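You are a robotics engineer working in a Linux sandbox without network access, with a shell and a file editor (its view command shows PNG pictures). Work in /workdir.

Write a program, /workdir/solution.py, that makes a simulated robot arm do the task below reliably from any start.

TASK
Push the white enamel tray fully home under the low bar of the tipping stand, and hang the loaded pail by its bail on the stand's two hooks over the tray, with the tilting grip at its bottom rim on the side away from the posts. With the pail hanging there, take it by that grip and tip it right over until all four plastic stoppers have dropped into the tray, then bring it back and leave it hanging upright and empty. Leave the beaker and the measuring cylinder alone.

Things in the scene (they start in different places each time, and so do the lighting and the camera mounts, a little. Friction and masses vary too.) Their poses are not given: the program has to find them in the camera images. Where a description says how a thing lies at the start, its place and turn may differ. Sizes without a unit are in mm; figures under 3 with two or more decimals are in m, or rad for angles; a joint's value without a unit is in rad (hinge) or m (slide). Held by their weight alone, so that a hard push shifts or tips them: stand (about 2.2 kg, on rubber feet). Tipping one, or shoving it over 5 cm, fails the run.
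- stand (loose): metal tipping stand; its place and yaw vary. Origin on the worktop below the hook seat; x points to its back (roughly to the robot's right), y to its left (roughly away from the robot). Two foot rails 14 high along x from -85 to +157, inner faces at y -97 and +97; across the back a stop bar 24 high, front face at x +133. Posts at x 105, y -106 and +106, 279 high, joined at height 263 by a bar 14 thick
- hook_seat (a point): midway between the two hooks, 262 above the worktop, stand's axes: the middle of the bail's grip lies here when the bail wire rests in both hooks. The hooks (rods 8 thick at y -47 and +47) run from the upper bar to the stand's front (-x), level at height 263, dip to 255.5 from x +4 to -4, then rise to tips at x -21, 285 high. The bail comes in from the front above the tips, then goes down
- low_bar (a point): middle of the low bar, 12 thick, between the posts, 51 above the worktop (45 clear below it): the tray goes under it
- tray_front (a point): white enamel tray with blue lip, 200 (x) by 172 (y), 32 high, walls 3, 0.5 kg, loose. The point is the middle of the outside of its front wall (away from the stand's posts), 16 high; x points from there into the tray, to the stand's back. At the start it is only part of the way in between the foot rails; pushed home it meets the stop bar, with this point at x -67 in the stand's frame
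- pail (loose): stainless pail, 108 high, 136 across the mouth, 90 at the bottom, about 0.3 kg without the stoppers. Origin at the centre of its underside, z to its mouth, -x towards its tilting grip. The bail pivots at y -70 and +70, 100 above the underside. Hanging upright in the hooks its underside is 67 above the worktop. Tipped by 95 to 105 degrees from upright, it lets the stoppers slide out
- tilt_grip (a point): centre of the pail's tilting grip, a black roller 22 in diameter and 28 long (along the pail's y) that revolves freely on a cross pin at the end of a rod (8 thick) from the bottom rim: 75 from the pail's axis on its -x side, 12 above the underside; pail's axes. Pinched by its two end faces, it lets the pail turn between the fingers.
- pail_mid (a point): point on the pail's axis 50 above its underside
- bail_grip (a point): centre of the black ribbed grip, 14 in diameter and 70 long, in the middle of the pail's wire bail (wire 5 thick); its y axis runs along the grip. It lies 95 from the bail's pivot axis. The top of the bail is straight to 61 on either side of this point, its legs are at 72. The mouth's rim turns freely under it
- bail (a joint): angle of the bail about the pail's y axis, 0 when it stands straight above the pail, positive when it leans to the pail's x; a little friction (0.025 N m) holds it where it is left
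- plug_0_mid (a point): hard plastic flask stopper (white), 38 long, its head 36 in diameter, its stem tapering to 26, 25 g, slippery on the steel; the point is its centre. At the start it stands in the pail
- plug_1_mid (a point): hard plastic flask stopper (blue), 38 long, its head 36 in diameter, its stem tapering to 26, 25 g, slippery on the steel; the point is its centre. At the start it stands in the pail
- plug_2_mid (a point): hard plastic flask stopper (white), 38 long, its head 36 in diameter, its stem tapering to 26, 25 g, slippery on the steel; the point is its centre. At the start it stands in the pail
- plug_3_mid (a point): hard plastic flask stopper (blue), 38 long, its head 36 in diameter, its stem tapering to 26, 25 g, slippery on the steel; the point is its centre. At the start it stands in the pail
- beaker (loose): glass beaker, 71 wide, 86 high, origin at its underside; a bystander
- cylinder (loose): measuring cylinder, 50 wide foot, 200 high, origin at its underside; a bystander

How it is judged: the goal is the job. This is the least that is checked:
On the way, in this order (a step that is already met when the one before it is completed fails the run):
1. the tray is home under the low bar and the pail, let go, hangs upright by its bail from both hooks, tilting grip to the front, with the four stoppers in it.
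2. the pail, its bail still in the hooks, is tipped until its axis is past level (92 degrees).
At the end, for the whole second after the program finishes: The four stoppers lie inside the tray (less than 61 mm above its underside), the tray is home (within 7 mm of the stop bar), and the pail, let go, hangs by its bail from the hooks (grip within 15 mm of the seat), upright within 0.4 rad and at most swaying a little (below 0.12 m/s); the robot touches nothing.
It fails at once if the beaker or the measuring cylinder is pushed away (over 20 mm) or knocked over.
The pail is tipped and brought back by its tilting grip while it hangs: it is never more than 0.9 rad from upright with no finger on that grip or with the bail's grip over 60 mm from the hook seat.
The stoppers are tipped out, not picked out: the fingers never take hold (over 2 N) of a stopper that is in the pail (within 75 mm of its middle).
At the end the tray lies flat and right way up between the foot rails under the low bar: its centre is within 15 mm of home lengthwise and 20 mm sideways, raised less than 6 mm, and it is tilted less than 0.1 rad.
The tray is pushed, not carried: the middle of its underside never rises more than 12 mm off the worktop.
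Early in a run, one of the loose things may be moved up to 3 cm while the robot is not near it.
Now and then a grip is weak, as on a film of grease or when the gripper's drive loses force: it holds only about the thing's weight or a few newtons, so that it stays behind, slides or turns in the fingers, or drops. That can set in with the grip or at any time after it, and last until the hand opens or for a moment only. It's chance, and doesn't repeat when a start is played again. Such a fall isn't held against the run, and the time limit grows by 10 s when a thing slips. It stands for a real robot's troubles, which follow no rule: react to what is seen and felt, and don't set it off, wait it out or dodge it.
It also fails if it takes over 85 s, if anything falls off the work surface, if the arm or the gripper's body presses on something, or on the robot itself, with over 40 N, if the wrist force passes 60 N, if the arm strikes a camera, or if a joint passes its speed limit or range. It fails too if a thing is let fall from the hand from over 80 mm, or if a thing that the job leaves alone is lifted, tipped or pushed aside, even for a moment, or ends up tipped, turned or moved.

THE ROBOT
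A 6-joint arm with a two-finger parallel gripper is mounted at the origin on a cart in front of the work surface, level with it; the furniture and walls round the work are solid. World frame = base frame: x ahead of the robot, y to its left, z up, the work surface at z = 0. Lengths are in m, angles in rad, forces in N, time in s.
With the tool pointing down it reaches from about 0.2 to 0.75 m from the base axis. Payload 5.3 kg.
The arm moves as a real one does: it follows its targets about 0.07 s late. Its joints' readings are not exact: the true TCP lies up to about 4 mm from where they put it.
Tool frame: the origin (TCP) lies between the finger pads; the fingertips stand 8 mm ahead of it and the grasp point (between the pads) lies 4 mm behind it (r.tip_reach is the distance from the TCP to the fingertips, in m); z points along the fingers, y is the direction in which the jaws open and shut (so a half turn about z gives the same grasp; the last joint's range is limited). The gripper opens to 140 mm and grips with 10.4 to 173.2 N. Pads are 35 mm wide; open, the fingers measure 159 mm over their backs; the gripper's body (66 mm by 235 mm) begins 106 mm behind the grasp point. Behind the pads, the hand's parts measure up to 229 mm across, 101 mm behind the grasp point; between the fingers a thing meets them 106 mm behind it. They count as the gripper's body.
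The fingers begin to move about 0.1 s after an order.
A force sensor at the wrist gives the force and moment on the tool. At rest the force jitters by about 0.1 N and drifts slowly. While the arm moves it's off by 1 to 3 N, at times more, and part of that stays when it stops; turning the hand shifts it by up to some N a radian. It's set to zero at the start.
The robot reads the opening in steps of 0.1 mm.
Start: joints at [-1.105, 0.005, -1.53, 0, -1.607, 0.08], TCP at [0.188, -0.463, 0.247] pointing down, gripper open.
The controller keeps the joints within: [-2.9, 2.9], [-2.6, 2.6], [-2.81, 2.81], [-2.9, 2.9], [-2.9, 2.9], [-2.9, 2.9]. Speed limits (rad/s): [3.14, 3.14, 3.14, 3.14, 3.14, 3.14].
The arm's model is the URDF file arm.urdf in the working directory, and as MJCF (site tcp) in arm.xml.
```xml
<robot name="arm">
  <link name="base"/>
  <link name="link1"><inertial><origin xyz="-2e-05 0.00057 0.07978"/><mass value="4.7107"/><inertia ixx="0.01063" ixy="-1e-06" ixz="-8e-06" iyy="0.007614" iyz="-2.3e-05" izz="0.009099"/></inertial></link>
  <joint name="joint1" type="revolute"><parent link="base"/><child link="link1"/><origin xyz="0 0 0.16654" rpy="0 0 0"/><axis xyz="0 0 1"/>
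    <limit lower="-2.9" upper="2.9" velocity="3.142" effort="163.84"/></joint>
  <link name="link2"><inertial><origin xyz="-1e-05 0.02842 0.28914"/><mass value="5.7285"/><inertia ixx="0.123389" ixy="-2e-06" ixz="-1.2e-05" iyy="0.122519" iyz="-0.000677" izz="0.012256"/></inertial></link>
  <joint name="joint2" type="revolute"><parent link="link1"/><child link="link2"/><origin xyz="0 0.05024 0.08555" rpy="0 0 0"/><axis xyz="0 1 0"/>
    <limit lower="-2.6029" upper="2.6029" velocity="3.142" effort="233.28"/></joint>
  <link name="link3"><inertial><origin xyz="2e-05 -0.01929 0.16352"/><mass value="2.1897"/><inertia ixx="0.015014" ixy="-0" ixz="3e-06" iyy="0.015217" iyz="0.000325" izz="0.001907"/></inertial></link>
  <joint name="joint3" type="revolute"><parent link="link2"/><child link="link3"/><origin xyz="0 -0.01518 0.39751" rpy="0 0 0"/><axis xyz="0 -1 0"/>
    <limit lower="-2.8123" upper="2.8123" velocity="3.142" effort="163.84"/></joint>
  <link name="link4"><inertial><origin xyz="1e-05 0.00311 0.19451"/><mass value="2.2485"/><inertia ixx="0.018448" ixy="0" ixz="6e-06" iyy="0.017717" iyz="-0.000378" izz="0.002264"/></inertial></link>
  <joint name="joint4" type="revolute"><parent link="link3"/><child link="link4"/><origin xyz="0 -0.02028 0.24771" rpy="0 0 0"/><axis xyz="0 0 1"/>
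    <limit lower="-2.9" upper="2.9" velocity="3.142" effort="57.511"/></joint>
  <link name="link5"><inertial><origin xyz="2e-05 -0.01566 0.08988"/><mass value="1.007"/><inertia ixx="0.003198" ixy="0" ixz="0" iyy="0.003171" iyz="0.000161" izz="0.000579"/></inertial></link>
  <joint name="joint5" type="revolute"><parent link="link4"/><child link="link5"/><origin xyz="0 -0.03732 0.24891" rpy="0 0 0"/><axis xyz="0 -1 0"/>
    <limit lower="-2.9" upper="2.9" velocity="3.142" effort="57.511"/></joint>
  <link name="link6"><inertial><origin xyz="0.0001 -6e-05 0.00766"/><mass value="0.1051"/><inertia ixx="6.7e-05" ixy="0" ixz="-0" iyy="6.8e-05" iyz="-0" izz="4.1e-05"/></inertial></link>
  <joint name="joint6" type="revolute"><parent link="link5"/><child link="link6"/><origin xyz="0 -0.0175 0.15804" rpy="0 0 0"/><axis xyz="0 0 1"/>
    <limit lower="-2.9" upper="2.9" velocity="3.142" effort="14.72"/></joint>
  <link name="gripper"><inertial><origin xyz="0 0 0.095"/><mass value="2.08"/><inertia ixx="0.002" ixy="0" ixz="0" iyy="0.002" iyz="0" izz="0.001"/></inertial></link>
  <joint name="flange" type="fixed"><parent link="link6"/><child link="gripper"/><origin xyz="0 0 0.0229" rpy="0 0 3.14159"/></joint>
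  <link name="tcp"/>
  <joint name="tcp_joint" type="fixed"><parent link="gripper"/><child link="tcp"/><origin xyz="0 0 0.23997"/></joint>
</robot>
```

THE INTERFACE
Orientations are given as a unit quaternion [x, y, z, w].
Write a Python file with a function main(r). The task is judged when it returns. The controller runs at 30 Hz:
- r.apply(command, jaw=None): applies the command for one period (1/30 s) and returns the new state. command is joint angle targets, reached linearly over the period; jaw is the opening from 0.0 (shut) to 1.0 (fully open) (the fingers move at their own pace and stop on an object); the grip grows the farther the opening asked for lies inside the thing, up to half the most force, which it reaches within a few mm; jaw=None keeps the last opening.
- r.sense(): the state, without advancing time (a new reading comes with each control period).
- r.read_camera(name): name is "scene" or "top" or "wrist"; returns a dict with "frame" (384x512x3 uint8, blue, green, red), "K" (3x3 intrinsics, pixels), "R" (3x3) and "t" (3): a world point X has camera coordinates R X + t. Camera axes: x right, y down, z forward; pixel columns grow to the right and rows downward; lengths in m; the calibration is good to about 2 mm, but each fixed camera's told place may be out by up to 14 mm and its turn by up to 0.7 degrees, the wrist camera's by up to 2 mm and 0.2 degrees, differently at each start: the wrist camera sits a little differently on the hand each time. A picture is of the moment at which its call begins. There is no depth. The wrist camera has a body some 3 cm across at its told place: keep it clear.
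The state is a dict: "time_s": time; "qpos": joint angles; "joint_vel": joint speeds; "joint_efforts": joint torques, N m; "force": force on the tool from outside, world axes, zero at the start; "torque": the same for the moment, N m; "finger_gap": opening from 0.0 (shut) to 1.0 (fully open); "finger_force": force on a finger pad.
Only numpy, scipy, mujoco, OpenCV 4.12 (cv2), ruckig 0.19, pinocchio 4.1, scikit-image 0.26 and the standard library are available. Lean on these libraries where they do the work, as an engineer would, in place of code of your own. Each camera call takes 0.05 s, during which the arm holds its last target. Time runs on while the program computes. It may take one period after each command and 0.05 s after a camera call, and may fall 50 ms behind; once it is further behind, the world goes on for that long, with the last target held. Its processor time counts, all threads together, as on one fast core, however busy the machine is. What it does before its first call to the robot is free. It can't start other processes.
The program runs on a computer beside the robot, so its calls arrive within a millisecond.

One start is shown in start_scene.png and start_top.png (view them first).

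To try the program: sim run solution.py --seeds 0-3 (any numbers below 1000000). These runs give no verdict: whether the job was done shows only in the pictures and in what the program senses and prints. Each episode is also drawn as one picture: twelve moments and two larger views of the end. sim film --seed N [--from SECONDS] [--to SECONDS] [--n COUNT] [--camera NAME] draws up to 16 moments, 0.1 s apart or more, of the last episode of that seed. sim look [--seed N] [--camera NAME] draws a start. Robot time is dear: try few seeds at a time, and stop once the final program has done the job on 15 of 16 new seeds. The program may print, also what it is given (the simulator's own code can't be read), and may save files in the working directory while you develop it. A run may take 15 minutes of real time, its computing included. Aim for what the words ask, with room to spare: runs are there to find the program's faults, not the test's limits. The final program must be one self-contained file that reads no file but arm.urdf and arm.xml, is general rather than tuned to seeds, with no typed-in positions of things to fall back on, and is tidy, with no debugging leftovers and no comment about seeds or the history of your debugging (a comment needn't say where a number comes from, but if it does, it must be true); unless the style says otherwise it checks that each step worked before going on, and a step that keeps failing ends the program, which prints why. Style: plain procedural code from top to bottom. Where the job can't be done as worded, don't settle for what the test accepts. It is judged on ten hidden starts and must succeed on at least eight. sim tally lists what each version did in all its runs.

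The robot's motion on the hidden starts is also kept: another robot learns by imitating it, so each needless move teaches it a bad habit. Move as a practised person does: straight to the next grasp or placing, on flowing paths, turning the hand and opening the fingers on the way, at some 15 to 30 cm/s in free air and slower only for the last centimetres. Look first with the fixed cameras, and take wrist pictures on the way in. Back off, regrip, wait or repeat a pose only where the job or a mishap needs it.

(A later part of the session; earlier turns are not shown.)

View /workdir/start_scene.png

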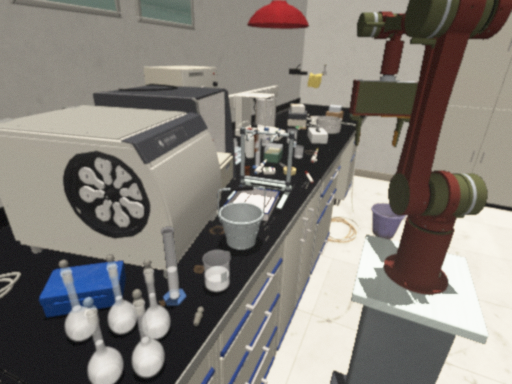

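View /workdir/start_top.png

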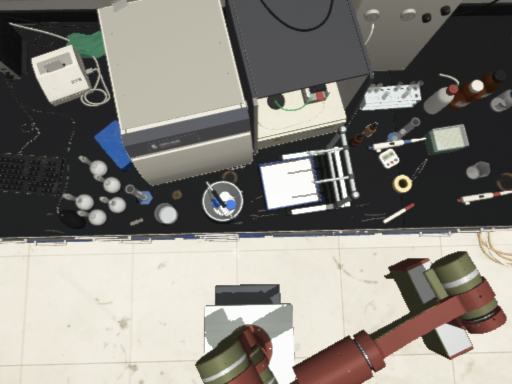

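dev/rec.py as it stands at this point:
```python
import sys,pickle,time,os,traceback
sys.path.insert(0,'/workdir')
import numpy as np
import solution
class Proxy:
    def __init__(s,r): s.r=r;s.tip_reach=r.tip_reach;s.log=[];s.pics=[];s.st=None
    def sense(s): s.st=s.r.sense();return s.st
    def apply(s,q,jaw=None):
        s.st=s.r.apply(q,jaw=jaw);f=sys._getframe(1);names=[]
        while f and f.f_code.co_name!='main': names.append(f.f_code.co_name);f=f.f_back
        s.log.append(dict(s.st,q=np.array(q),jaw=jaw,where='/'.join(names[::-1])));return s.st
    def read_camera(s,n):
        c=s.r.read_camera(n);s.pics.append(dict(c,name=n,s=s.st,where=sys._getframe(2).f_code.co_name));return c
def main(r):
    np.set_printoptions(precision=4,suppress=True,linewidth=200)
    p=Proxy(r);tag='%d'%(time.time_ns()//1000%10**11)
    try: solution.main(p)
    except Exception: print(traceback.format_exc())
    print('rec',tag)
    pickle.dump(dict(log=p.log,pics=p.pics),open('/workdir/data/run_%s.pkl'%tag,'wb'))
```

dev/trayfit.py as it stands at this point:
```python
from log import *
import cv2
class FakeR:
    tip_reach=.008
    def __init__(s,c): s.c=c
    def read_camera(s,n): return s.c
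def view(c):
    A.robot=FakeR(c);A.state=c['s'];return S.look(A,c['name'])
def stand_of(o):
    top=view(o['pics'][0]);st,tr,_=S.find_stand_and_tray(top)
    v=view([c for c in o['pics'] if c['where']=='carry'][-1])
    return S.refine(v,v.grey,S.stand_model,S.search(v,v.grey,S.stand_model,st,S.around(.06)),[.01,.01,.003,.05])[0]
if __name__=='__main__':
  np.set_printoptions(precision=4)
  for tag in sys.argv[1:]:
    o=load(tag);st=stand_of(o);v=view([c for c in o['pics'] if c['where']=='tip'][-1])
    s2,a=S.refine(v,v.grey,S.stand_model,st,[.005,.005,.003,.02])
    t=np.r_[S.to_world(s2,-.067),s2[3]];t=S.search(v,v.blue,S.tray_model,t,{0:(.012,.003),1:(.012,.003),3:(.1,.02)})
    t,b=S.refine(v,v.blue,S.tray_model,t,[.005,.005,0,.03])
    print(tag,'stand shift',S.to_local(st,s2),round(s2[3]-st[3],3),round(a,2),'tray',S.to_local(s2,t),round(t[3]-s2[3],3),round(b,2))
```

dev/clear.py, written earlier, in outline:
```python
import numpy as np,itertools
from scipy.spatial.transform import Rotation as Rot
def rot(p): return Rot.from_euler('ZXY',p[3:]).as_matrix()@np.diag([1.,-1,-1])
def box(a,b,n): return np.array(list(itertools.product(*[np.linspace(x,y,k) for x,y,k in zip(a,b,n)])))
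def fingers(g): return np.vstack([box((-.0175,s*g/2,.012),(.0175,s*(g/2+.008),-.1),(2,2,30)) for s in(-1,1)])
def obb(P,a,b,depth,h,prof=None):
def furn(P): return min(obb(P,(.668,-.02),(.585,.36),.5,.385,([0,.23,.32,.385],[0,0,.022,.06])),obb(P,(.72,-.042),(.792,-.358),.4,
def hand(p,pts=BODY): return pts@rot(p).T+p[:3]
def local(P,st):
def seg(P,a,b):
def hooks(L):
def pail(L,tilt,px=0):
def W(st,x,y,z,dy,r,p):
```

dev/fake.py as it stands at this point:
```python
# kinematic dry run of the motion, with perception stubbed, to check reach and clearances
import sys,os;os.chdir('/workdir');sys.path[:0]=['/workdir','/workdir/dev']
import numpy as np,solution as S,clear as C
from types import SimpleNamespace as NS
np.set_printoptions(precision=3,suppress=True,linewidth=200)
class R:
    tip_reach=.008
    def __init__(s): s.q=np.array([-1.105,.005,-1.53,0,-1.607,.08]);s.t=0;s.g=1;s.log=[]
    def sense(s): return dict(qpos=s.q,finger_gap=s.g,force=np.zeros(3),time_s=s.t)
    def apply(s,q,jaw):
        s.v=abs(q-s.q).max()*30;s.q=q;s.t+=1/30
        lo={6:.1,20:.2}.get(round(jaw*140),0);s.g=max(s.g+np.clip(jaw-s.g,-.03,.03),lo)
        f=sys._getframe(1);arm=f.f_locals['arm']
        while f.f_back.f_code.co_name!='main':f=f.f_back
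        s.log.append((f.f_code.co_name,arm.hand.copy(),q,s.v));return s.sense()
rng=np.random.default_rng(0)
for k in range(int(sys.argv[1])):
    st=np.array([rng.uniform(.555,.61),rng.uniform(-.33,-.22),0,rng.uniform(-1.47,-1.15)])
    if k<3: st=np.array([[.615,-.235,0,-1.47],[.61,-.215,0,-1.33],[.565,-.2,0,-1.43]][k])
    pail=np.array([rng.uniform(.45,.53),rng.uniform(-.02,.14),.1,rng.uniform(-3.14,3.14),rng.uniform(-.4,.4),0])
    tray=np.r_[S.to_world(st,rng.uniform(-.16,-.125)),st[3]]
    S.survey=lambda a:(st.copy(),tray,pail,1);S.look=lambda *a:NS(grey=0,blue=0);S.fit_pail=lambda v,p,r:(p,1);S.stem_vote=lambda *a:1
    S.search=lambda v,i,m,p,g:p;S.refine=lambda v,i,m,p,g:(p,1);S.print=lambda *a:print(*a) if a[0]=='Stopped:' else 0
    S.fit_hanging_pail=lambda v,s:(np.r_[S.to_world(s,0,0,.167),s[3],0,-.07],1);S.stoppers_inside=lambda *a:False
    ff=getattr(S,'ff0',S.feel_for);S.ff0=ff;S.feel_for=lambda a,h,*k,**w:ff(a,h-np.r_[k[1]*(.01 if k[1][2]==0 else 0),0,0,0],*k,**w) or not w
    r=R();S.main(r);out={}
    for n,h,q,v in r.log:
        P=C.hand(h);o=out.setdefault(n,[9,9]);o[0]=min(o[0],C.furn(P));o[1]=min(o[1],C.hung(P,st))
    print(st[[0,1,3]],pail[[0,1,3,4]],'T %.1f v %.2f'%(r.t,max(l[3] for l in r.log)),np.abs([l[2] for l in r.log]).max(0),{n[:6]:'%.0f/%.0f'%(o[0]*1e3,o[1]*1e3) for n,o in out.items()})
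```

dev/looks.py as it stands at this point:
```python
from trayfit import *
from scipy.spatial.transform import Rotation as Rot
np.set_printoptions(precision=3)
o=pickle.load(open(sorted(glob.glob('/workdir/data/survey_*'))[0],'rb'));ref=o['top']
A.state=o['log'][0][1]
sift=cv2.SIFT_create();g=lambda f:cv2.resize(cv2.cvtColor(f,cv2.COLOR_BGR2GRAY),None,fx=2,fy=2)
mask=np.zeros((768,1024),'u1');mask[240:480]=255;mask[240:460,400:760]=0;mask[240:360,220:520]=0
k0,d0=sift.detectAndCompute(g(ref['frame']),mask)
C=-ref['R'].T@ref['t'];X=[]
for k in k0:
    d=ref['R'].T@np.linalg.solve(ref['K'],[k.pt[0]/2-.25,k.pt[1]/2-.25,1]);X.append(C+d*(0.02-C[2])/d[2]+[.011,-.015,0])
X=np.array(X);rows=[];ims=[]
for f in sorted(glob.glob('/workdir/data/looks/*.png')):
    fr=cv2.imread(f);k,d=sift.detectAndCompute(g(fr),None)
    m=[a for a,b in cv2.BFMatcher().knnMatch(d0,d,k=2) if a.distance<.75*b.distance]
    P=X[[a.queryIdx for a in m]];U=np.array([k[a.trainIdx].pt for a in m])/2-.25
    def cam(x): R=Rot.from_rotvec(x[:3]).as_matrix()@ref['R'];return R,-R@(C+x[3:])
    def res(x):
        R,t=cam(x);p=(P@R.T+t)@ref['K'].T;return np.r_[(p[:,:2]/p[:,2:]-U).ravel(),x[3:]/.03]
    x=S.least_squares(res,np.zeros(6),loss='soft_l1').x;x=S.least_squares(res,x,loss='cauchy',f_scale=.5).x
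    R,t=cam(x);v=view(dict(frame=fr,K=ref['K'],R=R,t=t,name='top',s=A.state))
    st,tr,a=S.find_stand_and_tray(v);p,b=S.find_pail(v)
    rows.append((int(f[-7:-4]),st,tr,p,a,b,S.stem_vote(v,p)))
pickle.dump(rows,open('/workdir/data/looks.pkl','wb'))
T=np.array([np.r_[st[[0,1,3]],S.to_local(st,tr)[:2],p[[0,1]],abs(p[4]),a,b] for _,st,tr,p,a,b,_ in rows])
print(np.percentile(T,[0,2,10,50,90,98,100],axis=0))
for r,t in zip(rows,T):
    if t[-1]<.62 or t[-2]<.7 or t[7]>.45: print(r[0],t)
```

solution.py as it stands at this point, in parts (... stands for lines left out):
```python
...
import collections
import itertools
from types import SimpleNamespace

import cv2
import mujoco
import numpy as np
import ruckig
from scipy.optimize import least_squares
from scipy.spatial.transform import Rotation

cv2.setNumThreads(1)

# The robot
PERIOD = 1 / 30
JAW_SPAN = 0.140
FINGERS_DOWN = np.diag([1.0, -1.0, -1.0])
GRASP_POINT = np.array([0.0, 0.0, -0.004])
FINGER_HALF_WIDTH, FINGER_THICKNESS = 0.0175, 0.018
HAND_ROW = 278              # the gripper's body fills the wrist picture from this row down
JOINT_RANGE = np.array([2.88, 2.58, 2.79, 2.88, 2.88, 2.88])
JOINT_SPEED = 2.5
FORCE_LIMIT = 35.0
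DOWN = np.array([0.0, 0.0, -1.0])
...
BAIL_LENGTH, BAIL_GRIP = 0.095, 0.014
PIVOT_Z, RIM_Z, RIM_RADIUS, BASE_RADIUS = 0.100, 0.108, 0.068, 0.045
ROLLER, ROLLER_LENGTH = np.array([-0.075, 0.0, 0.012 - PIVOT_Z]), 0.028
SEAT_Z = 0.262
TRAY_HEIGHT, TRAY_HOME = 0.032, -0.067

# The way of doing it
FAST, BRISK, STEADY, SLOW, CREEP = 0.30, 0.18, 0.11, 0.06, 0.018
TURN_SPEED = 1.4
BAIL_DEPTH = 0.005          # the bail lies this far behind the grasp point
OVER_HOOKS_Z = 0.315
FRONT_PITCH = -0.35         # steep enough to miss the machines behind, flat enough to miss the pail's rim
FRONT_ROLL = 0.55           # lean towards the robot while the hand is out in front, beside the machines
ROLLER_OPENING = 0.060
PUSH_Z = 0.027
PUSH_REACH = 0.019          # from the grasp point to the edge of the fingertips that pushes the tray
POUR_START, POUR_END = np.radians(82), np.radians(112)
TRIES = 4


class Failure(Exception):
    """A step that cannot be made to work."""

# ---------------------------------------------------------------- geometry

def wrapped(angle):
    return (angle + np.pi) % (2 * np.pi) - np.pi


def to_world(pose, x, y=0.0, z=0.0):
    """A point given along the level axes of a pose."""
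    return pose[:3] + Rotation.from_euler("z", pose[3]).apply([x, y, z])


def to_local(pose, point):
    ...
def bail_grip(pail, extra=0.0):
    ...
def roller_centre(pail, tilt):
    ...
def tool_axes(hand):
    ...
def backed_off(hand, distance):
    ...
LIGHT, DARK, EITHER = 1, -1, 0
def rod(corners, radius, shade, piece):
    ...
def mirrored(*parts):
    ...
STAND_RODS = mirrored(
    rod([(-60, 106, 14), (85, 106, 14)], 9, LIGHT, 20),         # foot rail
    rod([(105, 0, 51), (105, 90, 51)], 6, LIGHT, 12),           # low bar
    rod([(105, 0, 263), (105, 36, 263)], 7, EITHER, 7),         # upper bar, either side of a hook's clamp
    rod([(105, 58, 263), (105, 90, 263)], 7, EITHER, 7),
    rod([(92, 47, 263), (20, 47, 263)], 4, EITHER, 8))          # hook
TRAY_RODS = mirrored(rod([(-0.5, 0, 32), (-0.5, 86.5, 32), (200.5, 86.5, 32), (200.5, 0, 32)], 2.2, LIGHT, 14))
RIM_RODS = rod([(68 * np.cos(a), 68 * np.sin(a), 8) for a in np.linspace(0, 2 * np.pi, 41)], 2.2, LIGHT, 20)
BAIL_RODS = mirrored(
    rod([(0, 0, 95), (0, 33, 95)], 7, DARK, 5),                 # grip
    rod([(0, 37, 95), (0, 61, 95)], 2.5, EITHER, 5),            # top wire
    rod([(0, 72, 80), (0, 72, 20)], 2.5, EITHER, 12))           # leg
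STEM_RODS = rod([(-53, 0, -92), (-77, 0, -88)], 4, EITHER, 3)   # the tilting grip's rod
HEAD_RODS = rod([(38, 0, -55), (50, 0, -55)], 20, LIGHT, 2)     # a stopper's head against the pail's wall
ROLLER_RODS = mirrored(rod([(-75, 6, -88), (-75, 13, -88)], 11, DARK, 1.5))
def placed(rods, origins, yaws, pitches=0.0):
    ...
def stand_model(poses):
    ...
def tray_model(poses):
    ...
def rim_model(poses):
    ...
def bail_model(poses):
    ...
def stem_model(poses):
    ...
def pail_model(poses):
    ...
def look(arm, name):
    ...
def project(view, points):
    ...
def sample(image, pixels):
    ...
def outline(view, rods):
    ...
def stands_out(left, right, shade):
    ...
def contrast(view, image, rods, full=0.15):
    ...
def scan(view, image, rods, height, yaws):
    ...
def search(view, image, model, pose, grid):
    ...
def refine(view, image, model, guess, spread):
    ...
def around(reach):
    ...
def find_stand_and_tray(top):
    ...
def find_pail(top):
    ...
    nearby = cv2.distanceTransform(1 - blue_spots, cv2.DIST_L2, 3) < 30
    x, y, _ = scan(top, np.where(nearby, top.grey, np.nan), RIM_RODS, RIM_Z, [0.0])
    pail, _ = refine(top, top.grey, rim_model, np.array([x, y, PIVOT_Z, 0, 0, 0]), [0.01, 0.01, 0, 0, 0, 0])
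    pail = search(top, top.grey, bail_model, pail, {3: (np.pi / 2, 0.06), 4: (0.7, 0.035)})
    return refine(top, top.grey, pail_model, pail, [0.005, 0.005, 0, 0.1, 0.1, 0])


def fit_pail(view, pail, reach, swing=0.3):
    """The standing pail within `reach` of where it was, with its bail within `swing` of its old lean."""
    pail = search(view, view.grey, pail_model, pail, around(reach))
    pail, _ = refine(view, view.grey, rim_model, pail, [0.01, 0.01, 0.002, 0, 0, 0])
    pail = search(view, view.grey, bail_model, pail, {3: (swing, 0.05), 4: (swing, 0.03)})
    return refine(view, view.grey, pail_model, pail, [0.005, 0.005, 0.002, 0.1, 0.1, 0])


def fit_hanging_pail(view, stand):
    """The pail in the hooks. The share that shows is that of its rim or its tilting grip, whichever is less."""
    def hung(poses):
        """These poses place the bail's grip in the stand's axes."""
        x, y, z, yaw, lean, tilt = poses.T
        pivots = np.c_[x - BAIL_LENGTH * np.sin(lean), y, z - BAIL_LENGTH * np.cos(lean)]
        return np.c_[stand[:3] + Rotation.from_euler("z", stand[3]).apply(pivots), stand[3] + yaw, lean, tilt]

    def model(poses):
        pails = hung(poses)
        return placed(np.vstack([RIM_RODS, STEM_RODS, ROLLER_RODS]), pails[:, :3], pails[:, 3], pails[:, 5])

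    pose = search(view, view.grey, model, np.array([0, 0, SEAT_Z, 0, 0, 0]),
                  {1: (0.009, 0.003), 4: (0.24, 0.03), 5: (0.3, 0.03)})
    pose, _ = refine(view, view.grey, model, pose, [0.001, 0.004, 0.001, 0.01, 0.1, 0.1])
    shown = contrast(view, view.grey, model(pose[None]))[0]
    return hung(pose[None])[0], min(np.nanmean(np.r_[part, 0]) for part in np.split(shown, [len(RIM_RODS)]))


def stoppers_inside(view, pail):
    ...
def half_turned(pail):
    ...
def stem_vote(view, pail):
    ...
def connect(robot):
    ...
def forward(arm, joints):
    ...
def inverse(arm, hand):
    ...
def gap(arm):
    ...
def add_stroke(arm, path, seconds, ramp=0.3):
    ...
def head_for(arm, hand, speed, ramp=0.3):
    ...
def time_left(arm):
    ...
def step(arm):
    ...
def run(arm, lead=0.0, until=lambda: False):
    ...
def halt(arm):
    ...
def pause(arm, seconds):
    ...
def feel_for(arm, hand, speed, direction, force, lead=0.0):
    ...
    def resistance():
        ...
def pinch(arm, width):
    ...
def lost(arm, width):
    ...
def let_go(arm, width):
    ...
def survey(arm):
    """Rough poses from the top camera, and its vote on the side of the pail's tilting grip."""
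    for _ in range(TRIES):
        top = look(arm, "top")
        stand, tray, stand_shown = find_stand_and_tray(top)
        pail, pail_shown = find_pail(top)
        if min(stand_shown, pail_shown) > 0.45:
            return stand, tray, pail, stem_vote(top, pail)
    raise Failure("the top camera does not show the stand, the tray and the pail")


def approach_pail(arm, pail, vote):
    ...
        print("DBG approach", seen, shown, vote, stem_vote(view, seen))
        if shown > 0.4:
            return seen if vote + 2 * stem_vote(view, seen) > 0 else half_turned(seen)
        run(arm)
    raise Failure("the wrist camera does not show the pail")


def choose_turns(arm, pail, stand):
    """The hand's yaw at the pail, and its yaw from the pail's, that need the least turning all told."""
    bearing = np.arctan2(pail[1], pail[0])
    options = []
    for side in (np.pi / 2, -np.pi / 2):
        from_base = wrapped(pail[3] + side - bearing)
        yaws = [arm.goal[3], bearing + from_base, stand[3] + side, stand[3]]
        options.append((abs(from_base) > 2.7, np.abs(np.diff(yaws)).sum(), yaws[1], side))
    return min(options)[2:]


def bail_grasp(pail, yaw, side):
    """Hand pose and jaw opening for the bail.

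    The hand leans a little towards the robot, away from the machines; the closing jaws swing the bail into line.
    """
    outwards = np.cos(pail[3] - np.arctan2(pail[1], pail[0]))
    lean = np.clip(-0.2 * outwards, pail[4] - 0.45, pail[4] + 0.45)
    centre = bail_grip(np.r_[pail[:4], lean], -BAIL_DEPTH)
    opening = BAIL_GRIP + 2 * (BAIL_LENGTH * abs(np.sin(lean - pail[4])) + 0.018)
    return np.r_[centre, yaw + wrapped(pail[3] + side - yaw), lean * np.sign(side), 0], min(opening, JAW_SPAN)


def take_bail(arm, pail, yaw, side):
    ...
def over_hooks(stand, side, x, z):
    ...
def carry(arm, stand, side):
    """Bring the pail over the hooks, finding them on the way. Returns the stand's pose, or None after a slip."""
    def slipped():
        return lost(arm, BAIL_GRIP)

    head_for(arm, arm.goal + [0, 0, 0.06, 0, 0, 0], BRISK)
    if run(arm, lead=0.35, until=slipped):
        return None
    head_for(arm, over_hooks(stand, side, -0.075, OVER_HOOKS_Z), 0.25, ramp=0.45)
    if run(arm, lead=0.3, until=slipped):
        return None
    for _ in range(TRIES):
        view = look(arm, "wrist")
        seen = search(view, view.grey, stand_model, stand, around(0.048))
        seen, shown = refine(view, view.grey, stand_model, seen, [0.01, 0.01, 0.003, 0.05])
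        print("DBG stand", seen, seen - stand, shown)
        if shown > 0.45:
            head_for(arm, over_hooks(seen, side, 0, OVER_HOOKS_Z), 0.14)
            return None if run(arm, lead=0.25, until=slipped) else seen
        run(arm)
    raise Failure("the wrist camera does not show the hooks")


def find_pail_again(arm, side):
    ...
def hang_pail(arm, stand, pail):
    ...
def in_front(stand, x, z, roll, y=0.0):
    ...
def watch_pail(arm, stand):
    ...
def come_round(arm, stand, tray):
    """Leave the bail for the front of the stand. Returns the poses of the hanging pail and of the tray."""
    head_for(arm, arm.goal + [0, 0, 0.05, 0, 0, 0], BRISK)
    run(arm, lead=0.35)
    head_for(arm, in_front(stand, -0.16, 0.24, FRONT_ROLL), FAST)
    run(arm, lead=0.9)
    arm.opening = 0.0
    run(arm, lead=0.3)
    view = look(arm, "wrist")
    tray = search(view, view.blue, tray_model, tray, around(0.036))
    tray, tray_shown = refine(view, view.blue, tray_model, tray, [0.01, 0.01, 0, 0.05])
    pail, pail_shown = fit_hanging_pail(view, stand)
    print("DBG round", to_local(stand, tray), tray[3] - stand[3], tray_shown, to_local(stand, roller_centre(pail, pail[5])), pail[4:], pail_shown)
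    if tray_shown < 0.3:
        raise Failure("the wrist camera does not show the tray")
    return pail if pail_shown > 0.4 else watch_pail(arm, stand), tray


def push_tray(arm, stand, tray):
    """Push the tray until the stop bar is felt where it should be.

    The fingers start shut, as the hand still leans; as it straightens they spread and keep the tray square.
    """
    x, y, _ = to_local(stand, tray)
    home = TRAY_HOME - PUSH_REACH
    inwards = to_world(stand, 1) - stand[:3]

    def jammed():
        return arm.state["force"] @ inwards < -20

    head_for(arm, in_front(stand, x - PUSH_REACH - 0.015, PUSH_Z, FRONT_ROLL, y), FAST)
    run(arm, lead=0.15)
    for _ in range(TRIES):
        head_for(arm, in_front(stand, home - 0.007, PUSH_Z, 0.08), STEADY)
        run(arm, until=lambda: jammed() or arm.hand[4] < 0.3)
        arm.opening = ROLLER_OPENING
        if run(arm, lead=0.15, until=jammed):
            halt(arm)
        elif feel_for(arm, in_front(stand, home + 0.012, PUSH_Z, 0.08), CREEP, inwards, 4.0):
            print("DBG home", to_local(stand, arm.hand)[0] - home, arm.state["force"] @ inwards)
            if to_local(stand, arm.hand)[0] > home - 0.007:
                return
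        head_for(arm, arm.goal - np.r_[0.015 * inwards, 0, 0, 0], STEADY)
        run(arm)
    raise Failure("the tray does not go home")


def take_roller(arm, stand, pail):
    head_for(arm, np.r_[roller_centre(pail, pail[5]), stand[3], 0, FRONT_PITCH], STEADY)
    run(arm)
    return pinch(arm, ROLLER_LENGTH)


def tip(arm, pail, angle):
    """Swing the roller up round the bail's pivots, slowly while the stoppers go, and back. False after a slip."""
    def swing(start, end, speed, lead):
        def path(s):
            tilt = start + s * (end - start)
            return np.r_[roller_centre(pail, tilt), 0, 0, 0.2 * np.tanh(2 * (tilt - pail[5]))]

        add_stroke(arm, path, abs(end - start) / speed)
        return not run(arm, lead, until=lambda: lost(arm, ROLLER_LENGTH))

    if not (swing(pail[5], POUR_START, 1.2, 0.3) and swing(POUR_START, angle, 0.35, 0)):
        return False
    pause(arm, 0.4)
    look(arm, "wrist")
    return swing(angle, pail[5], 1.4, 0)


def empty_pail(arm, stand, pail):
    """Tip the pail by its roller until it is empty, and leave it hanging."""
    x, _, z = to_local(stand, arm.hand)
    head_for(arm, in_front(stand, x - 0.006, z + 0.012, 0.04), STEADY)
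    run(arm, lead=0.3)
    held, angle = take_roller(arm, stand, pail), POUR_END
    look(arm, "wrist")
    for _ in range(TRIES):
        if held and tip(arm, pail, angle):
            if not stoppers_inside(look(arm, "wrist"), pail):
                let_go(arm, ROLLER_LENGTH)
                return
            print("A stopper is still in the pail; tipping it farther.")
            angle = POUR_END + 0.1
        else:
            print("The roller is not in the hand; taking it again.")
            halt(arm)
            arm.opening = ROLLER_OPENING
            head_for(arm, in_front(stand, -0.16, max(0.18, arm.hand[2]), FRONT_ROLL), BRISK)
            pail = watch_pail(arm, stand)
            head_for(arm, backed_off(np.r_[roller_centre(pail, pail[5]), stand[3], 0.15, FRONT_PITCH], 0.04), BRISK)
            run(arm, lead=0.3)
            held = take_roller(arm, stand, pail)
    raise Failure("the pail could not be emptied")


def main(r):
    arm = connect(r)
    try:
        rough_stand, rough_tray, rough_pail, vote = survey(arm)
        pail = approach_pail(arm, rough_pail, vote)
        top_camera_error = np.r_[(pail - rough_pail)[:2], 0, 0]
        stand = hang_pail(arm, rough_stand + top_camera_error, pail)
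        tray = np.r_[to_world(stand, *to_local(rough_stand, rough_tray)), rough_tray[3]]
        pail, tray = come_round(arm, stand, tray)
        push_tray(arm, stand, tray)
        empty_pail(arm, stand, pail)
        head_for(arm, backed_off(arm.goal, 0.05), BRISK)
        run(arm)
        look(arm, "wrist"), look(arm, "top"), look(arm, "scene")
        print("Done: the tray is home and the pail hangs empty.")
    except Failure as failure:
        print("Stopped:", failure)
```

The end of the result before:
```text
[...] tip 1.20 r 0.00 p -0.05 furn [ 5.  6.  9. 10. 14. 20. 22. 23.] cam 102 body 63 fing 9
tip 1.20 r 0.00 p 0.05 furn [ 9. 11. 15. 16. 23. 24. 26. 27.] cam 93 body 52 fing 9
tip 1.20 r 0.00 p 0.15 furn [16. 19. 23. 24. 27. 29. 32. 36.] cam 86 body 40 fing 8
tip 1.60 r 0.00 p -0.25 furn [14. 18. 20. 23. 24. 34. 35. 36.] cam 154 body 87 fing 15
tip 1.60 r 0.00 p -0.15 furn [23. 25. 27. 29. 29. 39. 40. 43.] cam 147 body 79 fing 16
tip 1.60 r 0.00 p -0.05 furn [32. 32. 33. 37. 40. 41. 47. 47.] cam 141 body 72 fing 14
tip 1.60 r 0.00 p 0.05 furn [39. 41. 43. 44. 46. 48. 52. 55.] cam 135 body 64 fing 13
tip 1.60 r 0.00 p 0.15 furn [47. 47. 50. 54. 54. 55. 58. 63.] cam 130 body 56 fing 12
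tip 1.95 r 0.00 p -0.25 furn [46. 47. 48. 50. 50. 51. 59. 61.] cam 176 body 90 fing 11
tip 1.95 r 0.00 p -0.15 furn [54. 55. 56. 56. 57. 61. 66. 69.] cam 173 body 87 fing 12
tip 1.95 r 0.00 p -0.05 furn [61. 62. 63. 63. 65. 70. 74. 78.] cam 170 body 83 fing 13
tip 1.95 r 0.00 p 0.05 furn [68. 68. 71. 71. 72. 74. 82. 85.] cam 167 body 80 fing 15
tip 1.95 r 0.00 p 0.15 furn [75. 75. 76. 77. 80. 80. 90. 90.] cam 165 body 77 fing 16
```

```bash
cd /workdir; python3 - <<'E'
s=open('solution.py').read()
def rep(a,b,n=1):
    global s
    assert s.count(a)==n,(a,s.count(a));s=s.replace(a,b)
a=s.index('FRONT_PITCH = ');b=s.index('PUSH_REACH =')
s=s[:a]+'''FRONT_PITCH = -0.33         # in front of the pail the hand leans back from it ...
FRONT_ROLL = 0.5            # ... and towards the robot, to keep its wide body off the machines
PUSH_ROLL = 0.33
PUSH_OPENING, ROLLER_OPENING = 0.018, 0.058
PUSH_Z = 0.028
'''+s[b:]
rep('''def fit_pail(view''','''def crampedness(top, stand):
    """0 if the worktop is clear where the far end of the hand will be at the roller, up to 1 if a machine is close."""
    ahead = np.arange(0.11, 0.26, 0.005)
    patch = np.array([[to_world(stand, -x, y, 0.05) for x in ahead] for y in np.linspace(0.03, 0.135, 8)])
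    grey = sample(top.grey, project(top, patch)[0])
    blocked = median_filter(grey[-1], 7) > np.percentile(grey, 15) + 0.35
    return np.interp(ahead[blocked].min(initial=1), [0.17, 0.21], [1, 0])


def fit_pail(view''')
rep('from scipy.optimize','from scipy.ndimage import median_filter\nfrom scipy.optimize')
rep('''    """Rough poses from the top camera, and its vote on the side of the pail's tilting grip."""''','''    """The top camera's picture and the rough poses of the stand, the tray and the pail in it."""''')
rep('return stand, tray, pail, stem_vote(top, pail)','return top, stand, tray, pail')
rep('''        rough_stand, rough_tray, rough_pail, vote = survey(arm)
        pail = approach_pail(arm, rough_pail, vote)
''','''        top, rough_stand, rough_tray, rough_pail = survey(arm)
        cramped = crampedness(top, rough_stand)
        print("DBG cramped", cramped)
        pail = approach_pail(arm, rough_pail, stem_vote(top, rough_pail))
''')
rep('empty_pail(arm, stand, pail)\n        head_for(arm, backed_off(arm.goal, 0.05), BRISK)\n        run(arm)\n','empty_pail(arm, stand, pail, cramped)\n')
rep('''    run(arm, lead=0.9)
    arm.opening = 0.0
''','''    run(arm, lead=0.9)
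    arm.opening = PUSH_OPENING
''')
a=s.index('def push_tray');b=s.index('def main')
s=s[:a]+'''def push_tray(arm, stand, tray):
    """Push the tray, with the fingertips apart to keep it square, until the stop bar is felt where it should be."""
    x, y, _ = to_local(stand, tray)
    y = np.clip(y, -0.006, 0.006)
    home = TRAY_HOME - PUSH_REACH
    inwards = to_world(stand, 1) - stand[:3]
    head_for(arm, in_front(stand, x - PUSH_REACH - 0.016, PUSH_Z + 0.002, FRONT_ROLL, y), FAST)
    run(arm, lead=0.15)
    for _ in range(TRIES):
        if not feel_for(arm, in_front(stand, home - 0.007, PUSH_Z, PUSH_ROLL, y), STEADY, inwards, 15.0, lead=0.1):
            felt = feel_for(arm, in_front(stand, home + 0.010, PUSH_Z, PUSH_ROLL, y), CREEP, inwards, 4.0)
            print("DBG home", felt, to_local(stand, arm.hand)[0] - home, arm.state["force"] @ inwards)
            if felt and to_local(stand, arm.hand)[0] > home - 0.006:
                head_for(arm, in_front(stand, home - 0.007, PUSH_Z + 0.016, PUSH_ROLL - 0.05, y), STEADY, ramp=0.2)
                run(arm, lead=0.25)
                return
        print("The tray has not met the stop bar; pushing again.")
        head_for(arm, arm.goal - np.r_[0.015 * inwards, 0, 0, 0], STEADY)
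        run(arm)
    raise Failure("the tray does not go home")


def roller_grasp(pail, tilt, cramped):
    """Hand pose at the roller for a tilt of the pail.

    The hand leans back just enough for the pail's rim and for the camera to miss the hooks, and comes upright
    as the rim swings away: the more so, the closer the machines are.
    """
    start, gain = np.interp(cramped, [0, 1], [-0.35, -0.26]), np.interp(cramped, [0, 1], [0.32, 0.45])
    return np.r_[roller_centre(pail, tilt), pail[3], 0, start + gain * np.tanh(1.45 * (tilt - pail[5]))]


def take_roller(arm, pail, cramped):
    arm.opening = ROLLER_OPENING
    head_for(arm, roller_grasp(pail, pail[5], cramped), STEADY)
    run(arm)
    return pinch(arm, ROLLER_LENGTH)


def tip(arm, pail, angle, cramped):
    """Swing the roller up round the bail's pivots, slowly while the stoppers go, and back. False after a slip."""
    def slipped():
        return lost(arm, ROLLER_LENGTH)

    def swing(start, end, speed, ramp, lead):
        add_stroke(arm, lambda s: roller_grasp(pail, start + s * (end - start), cramped), abs(end - start) / speed, ramp)
        return not run(arm, lead, until=slipped)

    if not (swing(pail[5], POUR_START, 1.2, 0.4, 0.4) and swing(POUR_START, angle, 0.35, 0.3, 0)):
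        return False
    pause(arm, 0.4)
    look(arm, "wrist")
    return swing(angle, pail[5], 1.4, 0.45, 0)


def empty_pail(arm, stand, pail, cramped):
    """Tip the pail by its roller until it is empty, and leave it hanging."""
    held, angle, empty = take_roller(arm, pail, cramped), POUR_END, False
    for _ in range(TRIES):
        if held and tip(arm, pail, angle, cramped):
            empty = not stoppers_inside(look(arm, "wrist"), pail)
            if empty:
                break
            print("A stopper is still in the pail; tipping it farther.")
            angle = POUR_END + 0.1
        else:
            print("The roller is not in the hand; taking it again.")
            halt(arm)
            arm.opening = ROLLER_OPENING
            head_for(arm, in_front(stand, -0.16, max(0.18, arm.hand[2]), FRONT_ROLL), BRISK)
            pail = watch_pail(arm, stand)
            head_for(arm, in_front(stand, -0.095, 0.09, 0.25), BRISK)
            run(arm, lead=0.3)
            held = take_roller(arm, pail, cramped)
    let_go(arm, ROLLER_LENGTH)
    head_for(arm, backed_off(arm.goal, 0.035), STEADY)
    run(arm)
    if not empty:
        raise Failure("the pail could not be emptied")


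'''+s[b:]
rep('''    pose, _ = refine(view, view.grey, model, pose, [0.001, 0.004, 0.001, 0.01, 0.1, 0.1])''','''    pose, _ = refine(view, view.grey, model, pose, [0.001, 0.004, 0.001, 0, 0.1, 0.1])''')
open('solution.py','w').write(s)
E
cd dev; sed -i 's/b,S.stem_vote(v,p)))/b,S.crampedness(v,st)))/' looks.py; python3 looks.py | tail -0
cat > fake.py <<'E'
# kinematic dry run of the motion over the scanned starts, with perception stubbed
import sys,os,pickle;os.chdir('/workdir');sys.path[:0]=['/workdir','/workdir/dev']
import numpy as np,solution as S,clear as C
from types import SimpleNamespace as NS
from multiprocessing import Pool
np.set_printoptions(precision=3,suppress=True,linewidth=200)
class R:
    tip_reach=.008
    def __init__(s): s.q=np.array([-1.105,.005,-1.53,0,-1.607,.08]);s.t=0;s.g=1;s.log=[]
    def sense(s): return dict(qpos=s.q,finger_gap=s.g,force=np.zeros(3),time_s=s.t)
    def apply(s,q,jaw):
        s.v=abs(q-s.q).max()*30;s.q=q;s.t+=1/30
        lo={6:.1,20:.2}.get(round(jaw*140),0);s.g=max(s.g+np.clip(jaw-s.g,-.05,.05),lo)
        f=sys._getframe(1);arm=f.f_locals['arm'];n=[]
        while f.f_code.co_name!='main':n.append(f.f_code.co_name);f=f.f_back
        s.log.append(('tip' if 'tip' in n else 'carry' if 'carry' in n else n[-1],arm.hand.copy(),q,s.v,s.g*.14));return s.sense()
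ff=S.feel_for
S.feel_for=lambda a,h,*k,**w:ff(a,h-np.r_[k[1]*(.01 if k[1][2]==0 and not w else 0),0,0,0],*k,**w) or not w
def one(row):
    n,st,tray,pail,_,_,cr=row
    if n%2: pail=S.half_turned(pail)
    S.survey=lambda a:(0,st.copy(),tray,pail);S.look=lambda *a:NS(grey=0,blue=0);S.fit_pail=lambda v,p,r:(p,1);S.stem_vote=lambda *a:1;S.crampedness=lambda *a:cr
    S.search=lambda v,i,m,p,g:p;S.refine=lambda v,i,m,p,g:(p,1);S.print=lambda *a:print(n,*a) if a[0]=='Stopped:' else 0
    S.fit_hanging_pail=lambda v,s:(np.r_[S.to_world(s,0,0,.167),s[3],0,-.06],1);S.stoppers_inside=lambda *a:False
    r=R();S.main(r);out={};cam=lip=9
    for w,h,q,v,g in r.log[::2]:
        out[w]=min(out.get(w,9),C.furn(C.hand(h)))
        cam=min(cam,C.hooks(C.local(C.hand(h,C.CAM[None]),st))-.015)
        if w=='empty_pail': lip=min(lip,C.seg(C.local(C.hand(h,C.fingers(g)),st),(-.065,-.08,.03),(-.065,.08,.03)).min()-.002)
    return n,cr,r.t,np.abs([l[2] for l in r.log]).max(0),out,cam,lip
res=Pool(4).map(one,pickle.load(open('data/looks.pkl','rb')))
print('joints',np.max([r[3] for r in res],0),'time',np.percentile([r[2] for r in res],[0,50,100]),'cramped',np.histogram([r[1] for r in res],[0,.01,.5,.99,1])[0])
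for k in res[0][4]: print(k,[(r[0],round(r[4][k]*1e3),round(float(r[1]),1)) for r in sorted(res,key=lambda r:r[4][k])[:9]])
print('cam',np.percentile([r[5]*1e3 for r in res],[0,10,25,50]),'lip',min(r[6] for r in res))
E
python3 fake.py
```

```text
joints [1.105 0.602 2.548 0.766 1.833 2.855] time [20.133 21.933 23.4  ] cramped [84  5  7 24]
approach_pail [(128, 176, 0.0), (146, 178, 0.2), (132, 180, 0.0), (216, 183, 0.0), (191, 187, 1.0), (207, 188, 0.0), (173, 188, 1.0), (201, 188, 0.0), (149, 190, 0.0)]
hang_pail [(179, 38, 0.0), (173, 46, 1.0), (132, 52, 0.0), (101, 53, 0.0), (105, 56, 0.0), (207, 57, 0.0), (189, 61, 0.0), (110, 62, 1.0), (109, 62, 0.4)]
carry [(179, 38, 0.0), (159, 43, 0.2), (173, 46, 1.0), (191, 48, 1.0), (133, 49, 0.0), (132, 52, 0.0), (101, 53, 0.0), (105, 56, 0.0), (207, 57, 0.0)]
come_round [(209, 78, 1.0), (191, 83, 1.0), (110, 85, 1.0), (215, 86, 1.0), (172, 86, 1.0), (197, 87, 0.7), (199, 88, 1.0), (164, 88, 1.0), (157, 88, 1.0)]
push_tray [(209, 2, 1.0), (157, 6, 1.0), (199, 10, 1.0), (215, 15, 1.0), (140, 17, 1.0), (112, 20, 1.0), (171, 22, 1.0), (115, 25, 1.0), (100, 25, 0.7)]
empty_pail [(171, -9, 1.0), (157, -8, 1.0), (140, -8, 1.0), (209, -5, 1.0), (115, -4, 1.0), (191, 2, 1.0), (172, 3, 1.0), (141, 6, 1.0), (120, 8, 1.0)]
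tip [(171, -8, 1.0), (140, -7, 1.0), (157, -5, 1.0), (115, -3, 1.0), (191, 2, 1.0), (172, 3, 1.0), (209, 4, 1.0), (141, 6, 1.0), (120, 8, 1.0)]
cam [ 6.313  6.313 11.053 23.082] lip 0.0030689801007077805
Exception ignored on flushing sys.stdout:
BrokenPipeError: [Errno 32] Broken pipe
```

```bash
cd /workdir; python3 - <<'E'
s=open('solution.py').read()
def rep(a,b,n=1):
    global s
    assert s.count(a)==n,(a,s.count(a));s=s.replace(a,b)
a=s.index('def choose_turns');b=s.index('def bail_grasp')
s=s[:a]+'''def choose_turns(arm, pail, stand):
    """The hand's yaw at the pail, and its yaw from the pail's: the least turning that the last joint allows."""
    options = []
    for side in (np.pi / 2, -np.pi / 2):
        at_pail = wrapped(pail[3] + side - bearing(pail))
        at_hooks = stand[3] + side - bearing(to_world(stand, BEFORE_HOOKS_X))
        yaws = [arm.goal[3], bearing(pail) + at_pail, stand[3] + side, stand[3]]
        options.append((max(abs(at_pail), abs(at_hooks), 2.75), np.abs(np.diff(yaws)).sum(), yaws[1], side))
    return min(options)[2:]


'''+s[b:]
rep('np.cos(pail[3] - np.arctan2(pail[1], pail[0]))','np.cos(pail[3] - bearing(pail))')
rep('''def to_world(''','''def bearing(point):
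    return np.arctan2(point[1], point[0])


def to_world(''')
rep('OVER_HOOKS_Z = 0.315','BEFORE_HOOKS_X, OVER_HOOKS_Z = -0.075, 0.315')
rep('side, -0.075, OVER','side, BEFORE_HOOKS_X, OVER')
rep('np.linspace(0.03, 0.135, 8)','np.linspace(0.03, 0.128, 8)')
open('solution.py','w').write(s)
E
cd dev; python3 looks.py >/dev/null; python3 fake.py; cd ..; for s in 157 172 111; do sim run dev/rec.py --seeds $s; done
```

```text
168 Stopped: the arm cannot reach the next pose
155 Stopped: the arm cannot reach the next pose
175 Stopped: the arm cannot reach the next pose
125 Stopped: the arm cannot reach the next pose
joints [1.105 0.602 2.548 0.766 1.833 2.879] time [ 3.   21.85 23.4 ] cramped [89  7  8 16]
approach_pail [(128, 176, 0.0), (146, 178, 0.1), (132, 180, 0.0), (216, 183, 0.0), (191, 187, 1.0), (207, 188, 0.0), (173, 188, 0.9), (201, 188, 0.0), (149, 190, 0.0)]
hang_pail [(179, 38, 0.0), (173, 46, 0.9), (132, 52, 0.0), (101, 53, 0.0), (105, 56, 0.0), (207, 57, 0.0), (189, 61, 0.0), (110, 62, 0.9), (109, 62, 0.4)]
seed 157: ran (13.41 s, 0.14 s of it while the program computed)
  peaks (forces smoothed over 0.04 s; joint_speed as a share of its limit): {'wrist_N': 43.88, 'joint_speed': 0.77}
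  printed:
    DBG cramped 1.0
    DBG approach [ 0.5139  0.0449  0.1004  1.2821 -0.1346  0.    ] 0.60401493 -0.6734747 -2.4054503
    DBG take [ 0.5105  0.044   0.1017 -1.8191  0.1532 -0.    ] 0.7292422971863678
    DBG stand [ 0.6006 -0.1868  0.0009 -1.3945] [-0.0059  0.0024  0.0009 -0.0004] 0.88235295
    DBG seat True 0.2625 [-1.2926 -1.1344  1.4936]
    DBG round [-0.1346  0.0073  0.    ] 0.010964691969466589 0.44564636548360187 [-0.0674  0.0034  0.0763] [-0.0438 -0.038 ] 0.6176687
    DBG home True 0.0040999999999999925 -9.951590190695157
    Stopped: the hand ran into something
    rec 21395642397
seed 157 drawn, picture: /workdir/pics/film_35_157.png
1 run
seed 172: ran (15.01 s, 0.08 s of it while the program computed)
  peaks (forces smoothed over 0.04 s; joint_speed as a share of its limit): {'wrist_N': 44.66, 'joint_speed': 0.78}
  printed:
    DBG cramped 1.0
    DBG approach [ 0.4648  0.1322  0.1001  1.7085 -0.3872  0.    ] 0.8409090909090909 -1.05 -2.5537887
    DBG take [ 0.4614  0.1308  0.0997 -1.4299  0.3851 -0.    ] 0.8030971320899757
    DBG stand [ 0.5829 -0.1916  0.0005 -1.3583] [-0.0073  0.0013  0.0005 -0.0127] 0.9117647
    DBG seat True 0.2601055555555556 [-0.2466 -0.8047  2.093 ]
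    DBG round [-0.1397  0.0022  0.    ] 0.0026918888244411576 0.6317892471949259 [-0.0696  0.0034  0.077 ] [-0.0328 -0.0252] 0.84210527
    DBG home True 0.0029 -13.138996710851936
    Stopped: the hand ran into something
    rec 21429395936
seed 172 drawn, picture: /workdir/pics/film_36_172.png
1 run
seed 111: ran (24.34 s, 0.36 s of it while the program computed)
  peaks (forces smoothed over 0.04 s; joint_speed as a share of its limit): {'wrist_N': 18.28, 'joint_speed': 0.76}
  printed:
    DBG cramped 0.0
    DBG approach [ 0.4709  0.0797  0.1    -1.0516 -0.3022  0.    ] 0.3973797 0.35 2.7680197
    DBG approach [ 0.4698  0.0778  0.1023 -1.0516 -0.3022  0.    ] 0.6504709 0.35 2.7129712
    DBG take [ 0.4679  0.0769  0.1019 -1.0407 -0.3062  0.    ] 0.6980918988789597
    DBG stand [ 0.5909 -0.257   0.0023 -1.2496] [-0.0001  0.0004  0.0023  0.0108] 0.9084065085963199
    DBG seat True 0.26130000000000003 [-2.0422 -0.8017  2.8053]
    DBG round [-0.13   -0.0046  0.    ] 0.026820264582121833 0.6352547626106106 [-0.0697  0.0024  0.0755] [-0.0119 -0.0468] 0.6279332
    DBG home True 0.0029000000000000276 -15.83667287302163
    DBG inside 0.0 0.020442007
    Done: the tray is home and the pail hangs empty.
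    rec 21465183200
seed 111 drawn, picture: /workdir/pics/film_37_111.png
1 run
Traceback (most recent call last):
  File "/workdir/dev/fake.py", line 33, in <module>
    for k in res[0][4]: print(k,[(r[0],round(r[4][k]*1e3),round(float(r[1]),1)) for r in sorted(res,key=lambda r:r[4][k])[:9]])
                                                                                         ~~~~~~^^^^^^^^^^^^^^^^^^^^^^^^^^
  File "/workdir/dev/fake.py", line 33, in <lambda>
    for k in res[0][4]: print(k,[(r[0],round(r[4][k]*1e3),round(float(r[1]),1)) for r in sorted(res,key=lambda r:r[4][k])[:9]])
                                                                                                                 ~~~~^^^
KeyError: 'carry'
```

```bash
cd /workdir/dev; cat > cal.py <<'E'
from trayfit import *
import clear as C
np.set_printoptions(precision=3)
for tag in sys.argv[1:]:
    o=load(tag);st=stand_of(o)
    for l in o['log'][-14:]:
        p,R=S.forward(A,l['qpos']);g=p+R@S.GRASP_POINT;e=S.Rotation.from_matrix(R@S.FINGERS_DOWN).as_euler('ZXY')
        K=np.array([(-.033,-.1175,z) for z in(-.11,-.222)])@R.T+p
        print('%.2f'%l['time_s'],l['force'].round(1),S.to_local(st,g),e[1:],'clear %.0f'%(1e3*C.furn(C.BODY@R.T+g)),K.ravel(),l['where'][:26])
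    l=o['log'][-1];l0=o['log'][-4];F=l['force']-l0['force'];T=l['torque']-l0['torque'];p,R=S.forward(A,l['qpos']);org=p-R[:,2]*.24
    r0=np.cross(F,T)/(F@F)
    for k in(-.2,-.15,-.1,-.05,0): X=org+r0+k*F/np.linalg.norm(F);print('   line',R.T@(X-p),X)
E
python3 cal.py 21395642397 21429395936
```

```text
12.93 [ 0.1  1.7 -1.3] [-0.082  0.006  0.029] [ 0.327 -0.329] clear 8 [ 0.662 -0.026  0.152  0.622  0.004  0.253] push_tray/run/step
12.96 [ 0.6  1.6 -2.3] [-0.082  0.006  0.029] [ 0.324 -0.329] clear 8 [ 0.662 -0.026  0.153  0.622  0.004  0.253] push_tray/run/step
12.99 [-0.8 -0.3 -0. ] [-0.083  0.005  0.031] [ 0.319 -0.33 ] clear 8 [ 0.662 -0.026  0.154  0.623  0.004  0.254] push_tray/run/step
13.03 [-0.8 -0.5  0.3] [-0.083  0.005  0.033] [ 0.313 -0.33 ] clear 7 [ 0.663 -0.025  0.155  0.624  0.005  0.256] push_tray/run/step
13.06 [-0.6 -0.7 -0. ] [-0.084  0.005  0.035] [ 0.307 -0.33 ] clear 6 [ 0.663 -0.024  0.157  0.626  0.006  0.258] empty_pail/take_roller/run
13.09 [-0.  -0.1  0.9] [-0.085  0.005  0.037] [ 0.301 -0.33 ] clear 5 [ 0.664 -0.023  0.159  0.627  0.008  0.26 ] empty_pail/take_roller/run
13.12 [0.1 0.3 1.3] [-0.086  0.005  0.039] [ 0.295 -0.33 ] clear 4 [ 0.665 -0.022  0.16   0.628  0.009  0.262] empty_pail/take_roller/run
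13.16 [-0.2  1.1  1.7] [-0.087  0.006  0.041] [ 0.289 -0.33 ] clear 3 [ 0.665 -0.021  0.162  0.63   0.01   0.263] empty_pail/take_roller/run
13.19 [-0.2  1.   1.2] [-0.088  0.006  0.043] [ 0.283 -0.329] clear 2 [ 0.666 -0.02   0.163  0.631  0.011  0.265] empty_pail/take_roller/run
13.22 [-0.5 -1.7  0.6] [-0.088  0.006  0.044] [ 0.276 -0.328] clear 1 [ 0.667 -0.02   0.164  0.632  0.011  0.266] empty_pail/take_roller/run
13.26 [-1.   0.3 -0.1] [-0.088  0.006  0.046] [ 0.267 -0.327] clear 0 [ 0.668 -0.019  0.164  0.634  0.011  0.267] empty_pail/take_roller/run
13.29 [-16.2   2.5   5.3] [-0.088  0.005  0.047] [ 0.256 -0.325] clear -1 [ 0.669 -0.019  0.164  0.636  0.012  0.267] empty_pail/take_roller/run
13.32 [-25.7   3.2   6.1] [-0.088  0.004  0.047] [ 0.24  -0.323] clear -0 [ 0.669 -0.02   0.164  0.638  0.011  0.267] empty_pail/take_roller/run
13.36 [-38.3   3.8   8.5] [-0.087  0.002  0.048] [ 0.22  -0.319] clear 1 [ 0.669 -0.021  0.163  0.64   0.01   0.267] empty_pail/take_roller/run
   line [-0.026 -0.147 -0.084] [ 0.705 -0.029  0.147]
   line [-0.032 -0.103 -0.108] [ 0.656 -0.024  0.158]
   line [-0.038 -0.06  -0.132] [ 0.607 -0.02   0.17 ]
   line [-0.043 -0.017 -0.157] [ 0.559 -0.015  0.181]
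   line [-0.049  0.027 -0.181] [ 0.51  -0.011  0.192]
14.53 [-0.7  0.9 -0.6] [-0.087  0.002  0.048] [ 0.244 -0.322] clear 25 [ 0.643 -0.023  0.165  0.611  0.006  0.268] empty_pail/take_roller/run
14.57 [-0.2  1.1 -1.2] [-0.087  0.002  0.05 ] [ 0.228 -0.318] clear 23 [ 0.645 -0.024  0.165  0.614  0.006  0.269] empty_pail/take_roller/run
14.60 [-0.5  1.  -0.8] [-0.086  0.002  0.052] [ 0.21  -0.314] clear 21 [ 0.647 -0.025  0.166  0.618  0.005  0.27 ] empty_pail/take_roller/run
14.63 [-0.   0.1 -1.2] [-0.084  0.002  0.054] [ 0.191 -0.309] clear 19 [ 0.65  -0.026  0.167  0.623  0.003  0.271] empty_pail/take_roller/run
14.67 [-0.4  0.2 -0.5] [-0.083  0.003  0.057] [ 0.17  -0.303] clear 17 [ 0.653 -0.027  0.167  0.628  0.002  0.273] empty_pail/take_roller/run
14.70 [-1.2  0.3 -0.3] [-0.081  0.003  0.06 ] [ 0.149 -0.298] clear 15 [ 0.656 -0.029  0.168  0.633 -0.     0.274] empty_pail/take_roller/run
14.73 [-0.2  0.   0.3] [-0.079  0.003  0.062] [ 0.127 -0.292] clear 14 [ 0.659 -0.031  0.169  0.639 -0.002  0.275] empty_pail/take_roller/run
14.77 [ 0.4 -0.1 -0.2] [-0.077  0.004  0.065] [ 0.106 -0.287] clear 12 [ 0.662 -0.032  0.17   0.644 -0.004  0.277] empty_pail/take_roller/run
14.80 [1.2 0.3 0.8] [-0.076  0.004  0.067] [ 0.086 -0.281] clear 10 [ 0.665 -0.034  0.17   0.649 -0.006  0.277] empty_pail/take_roller/run
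14.83 [ 0.7 -0.4  0.6] [-0.074  0.004  0.07 ] [ 0.067 -0.277] clear 8 [ 0.667 -0.036  0.171  0.654 -0.007  0.278] empty_pail/take_roller/run
14.87 [ 0.4 -0.6  0.6] [-0.073  0.004  0.072] [ 0.05  -0.272] clear 5 [ 0.669 -0.037  0.171  0.658 -0.009  0.279] empty_pail/take_roller/run
14.90 [ 1.3 -0.7  1. ] [-0.071  0.004  0.073] [ 0.036 -0.269] clear 4 [ 0.671 -0.038  0.171  0.661 -0.01   0.279] empty_pail/take_roller/run
14.93 [-25.4  -0.1   8.5] [-0.07   0.004  0.074] [ 0.023 -0.266] clear 4 [ 0.672 -0.039  0.171  0.663 -0.011  0.279] empty_pail/take_roller/run
14.97 [-35.2   1.4  12.5] [-0.07   0.002  0.075] [ 0.009 -0.263] clear 4 [ 0.671 -0.04   0.17   0.664 -0.012  0.279] empty_pail/take_roller/run
   line [-0.017 -0.181 -0.142] [ 0.735 -0.034  0.206]
   line [-0.025 -0.136 -0.161] [ 0.687 -0.031  0.222]
   line [-0.033 -0.09  -0.179] [ 0.64  -0.029  0.237]
   line [-0.041 -0.045 -0.198] [ 0.593 -0.026  0.253]
   line [-0.049  0.001 -0.217] [ 0.545 -0.023  0.269]
```

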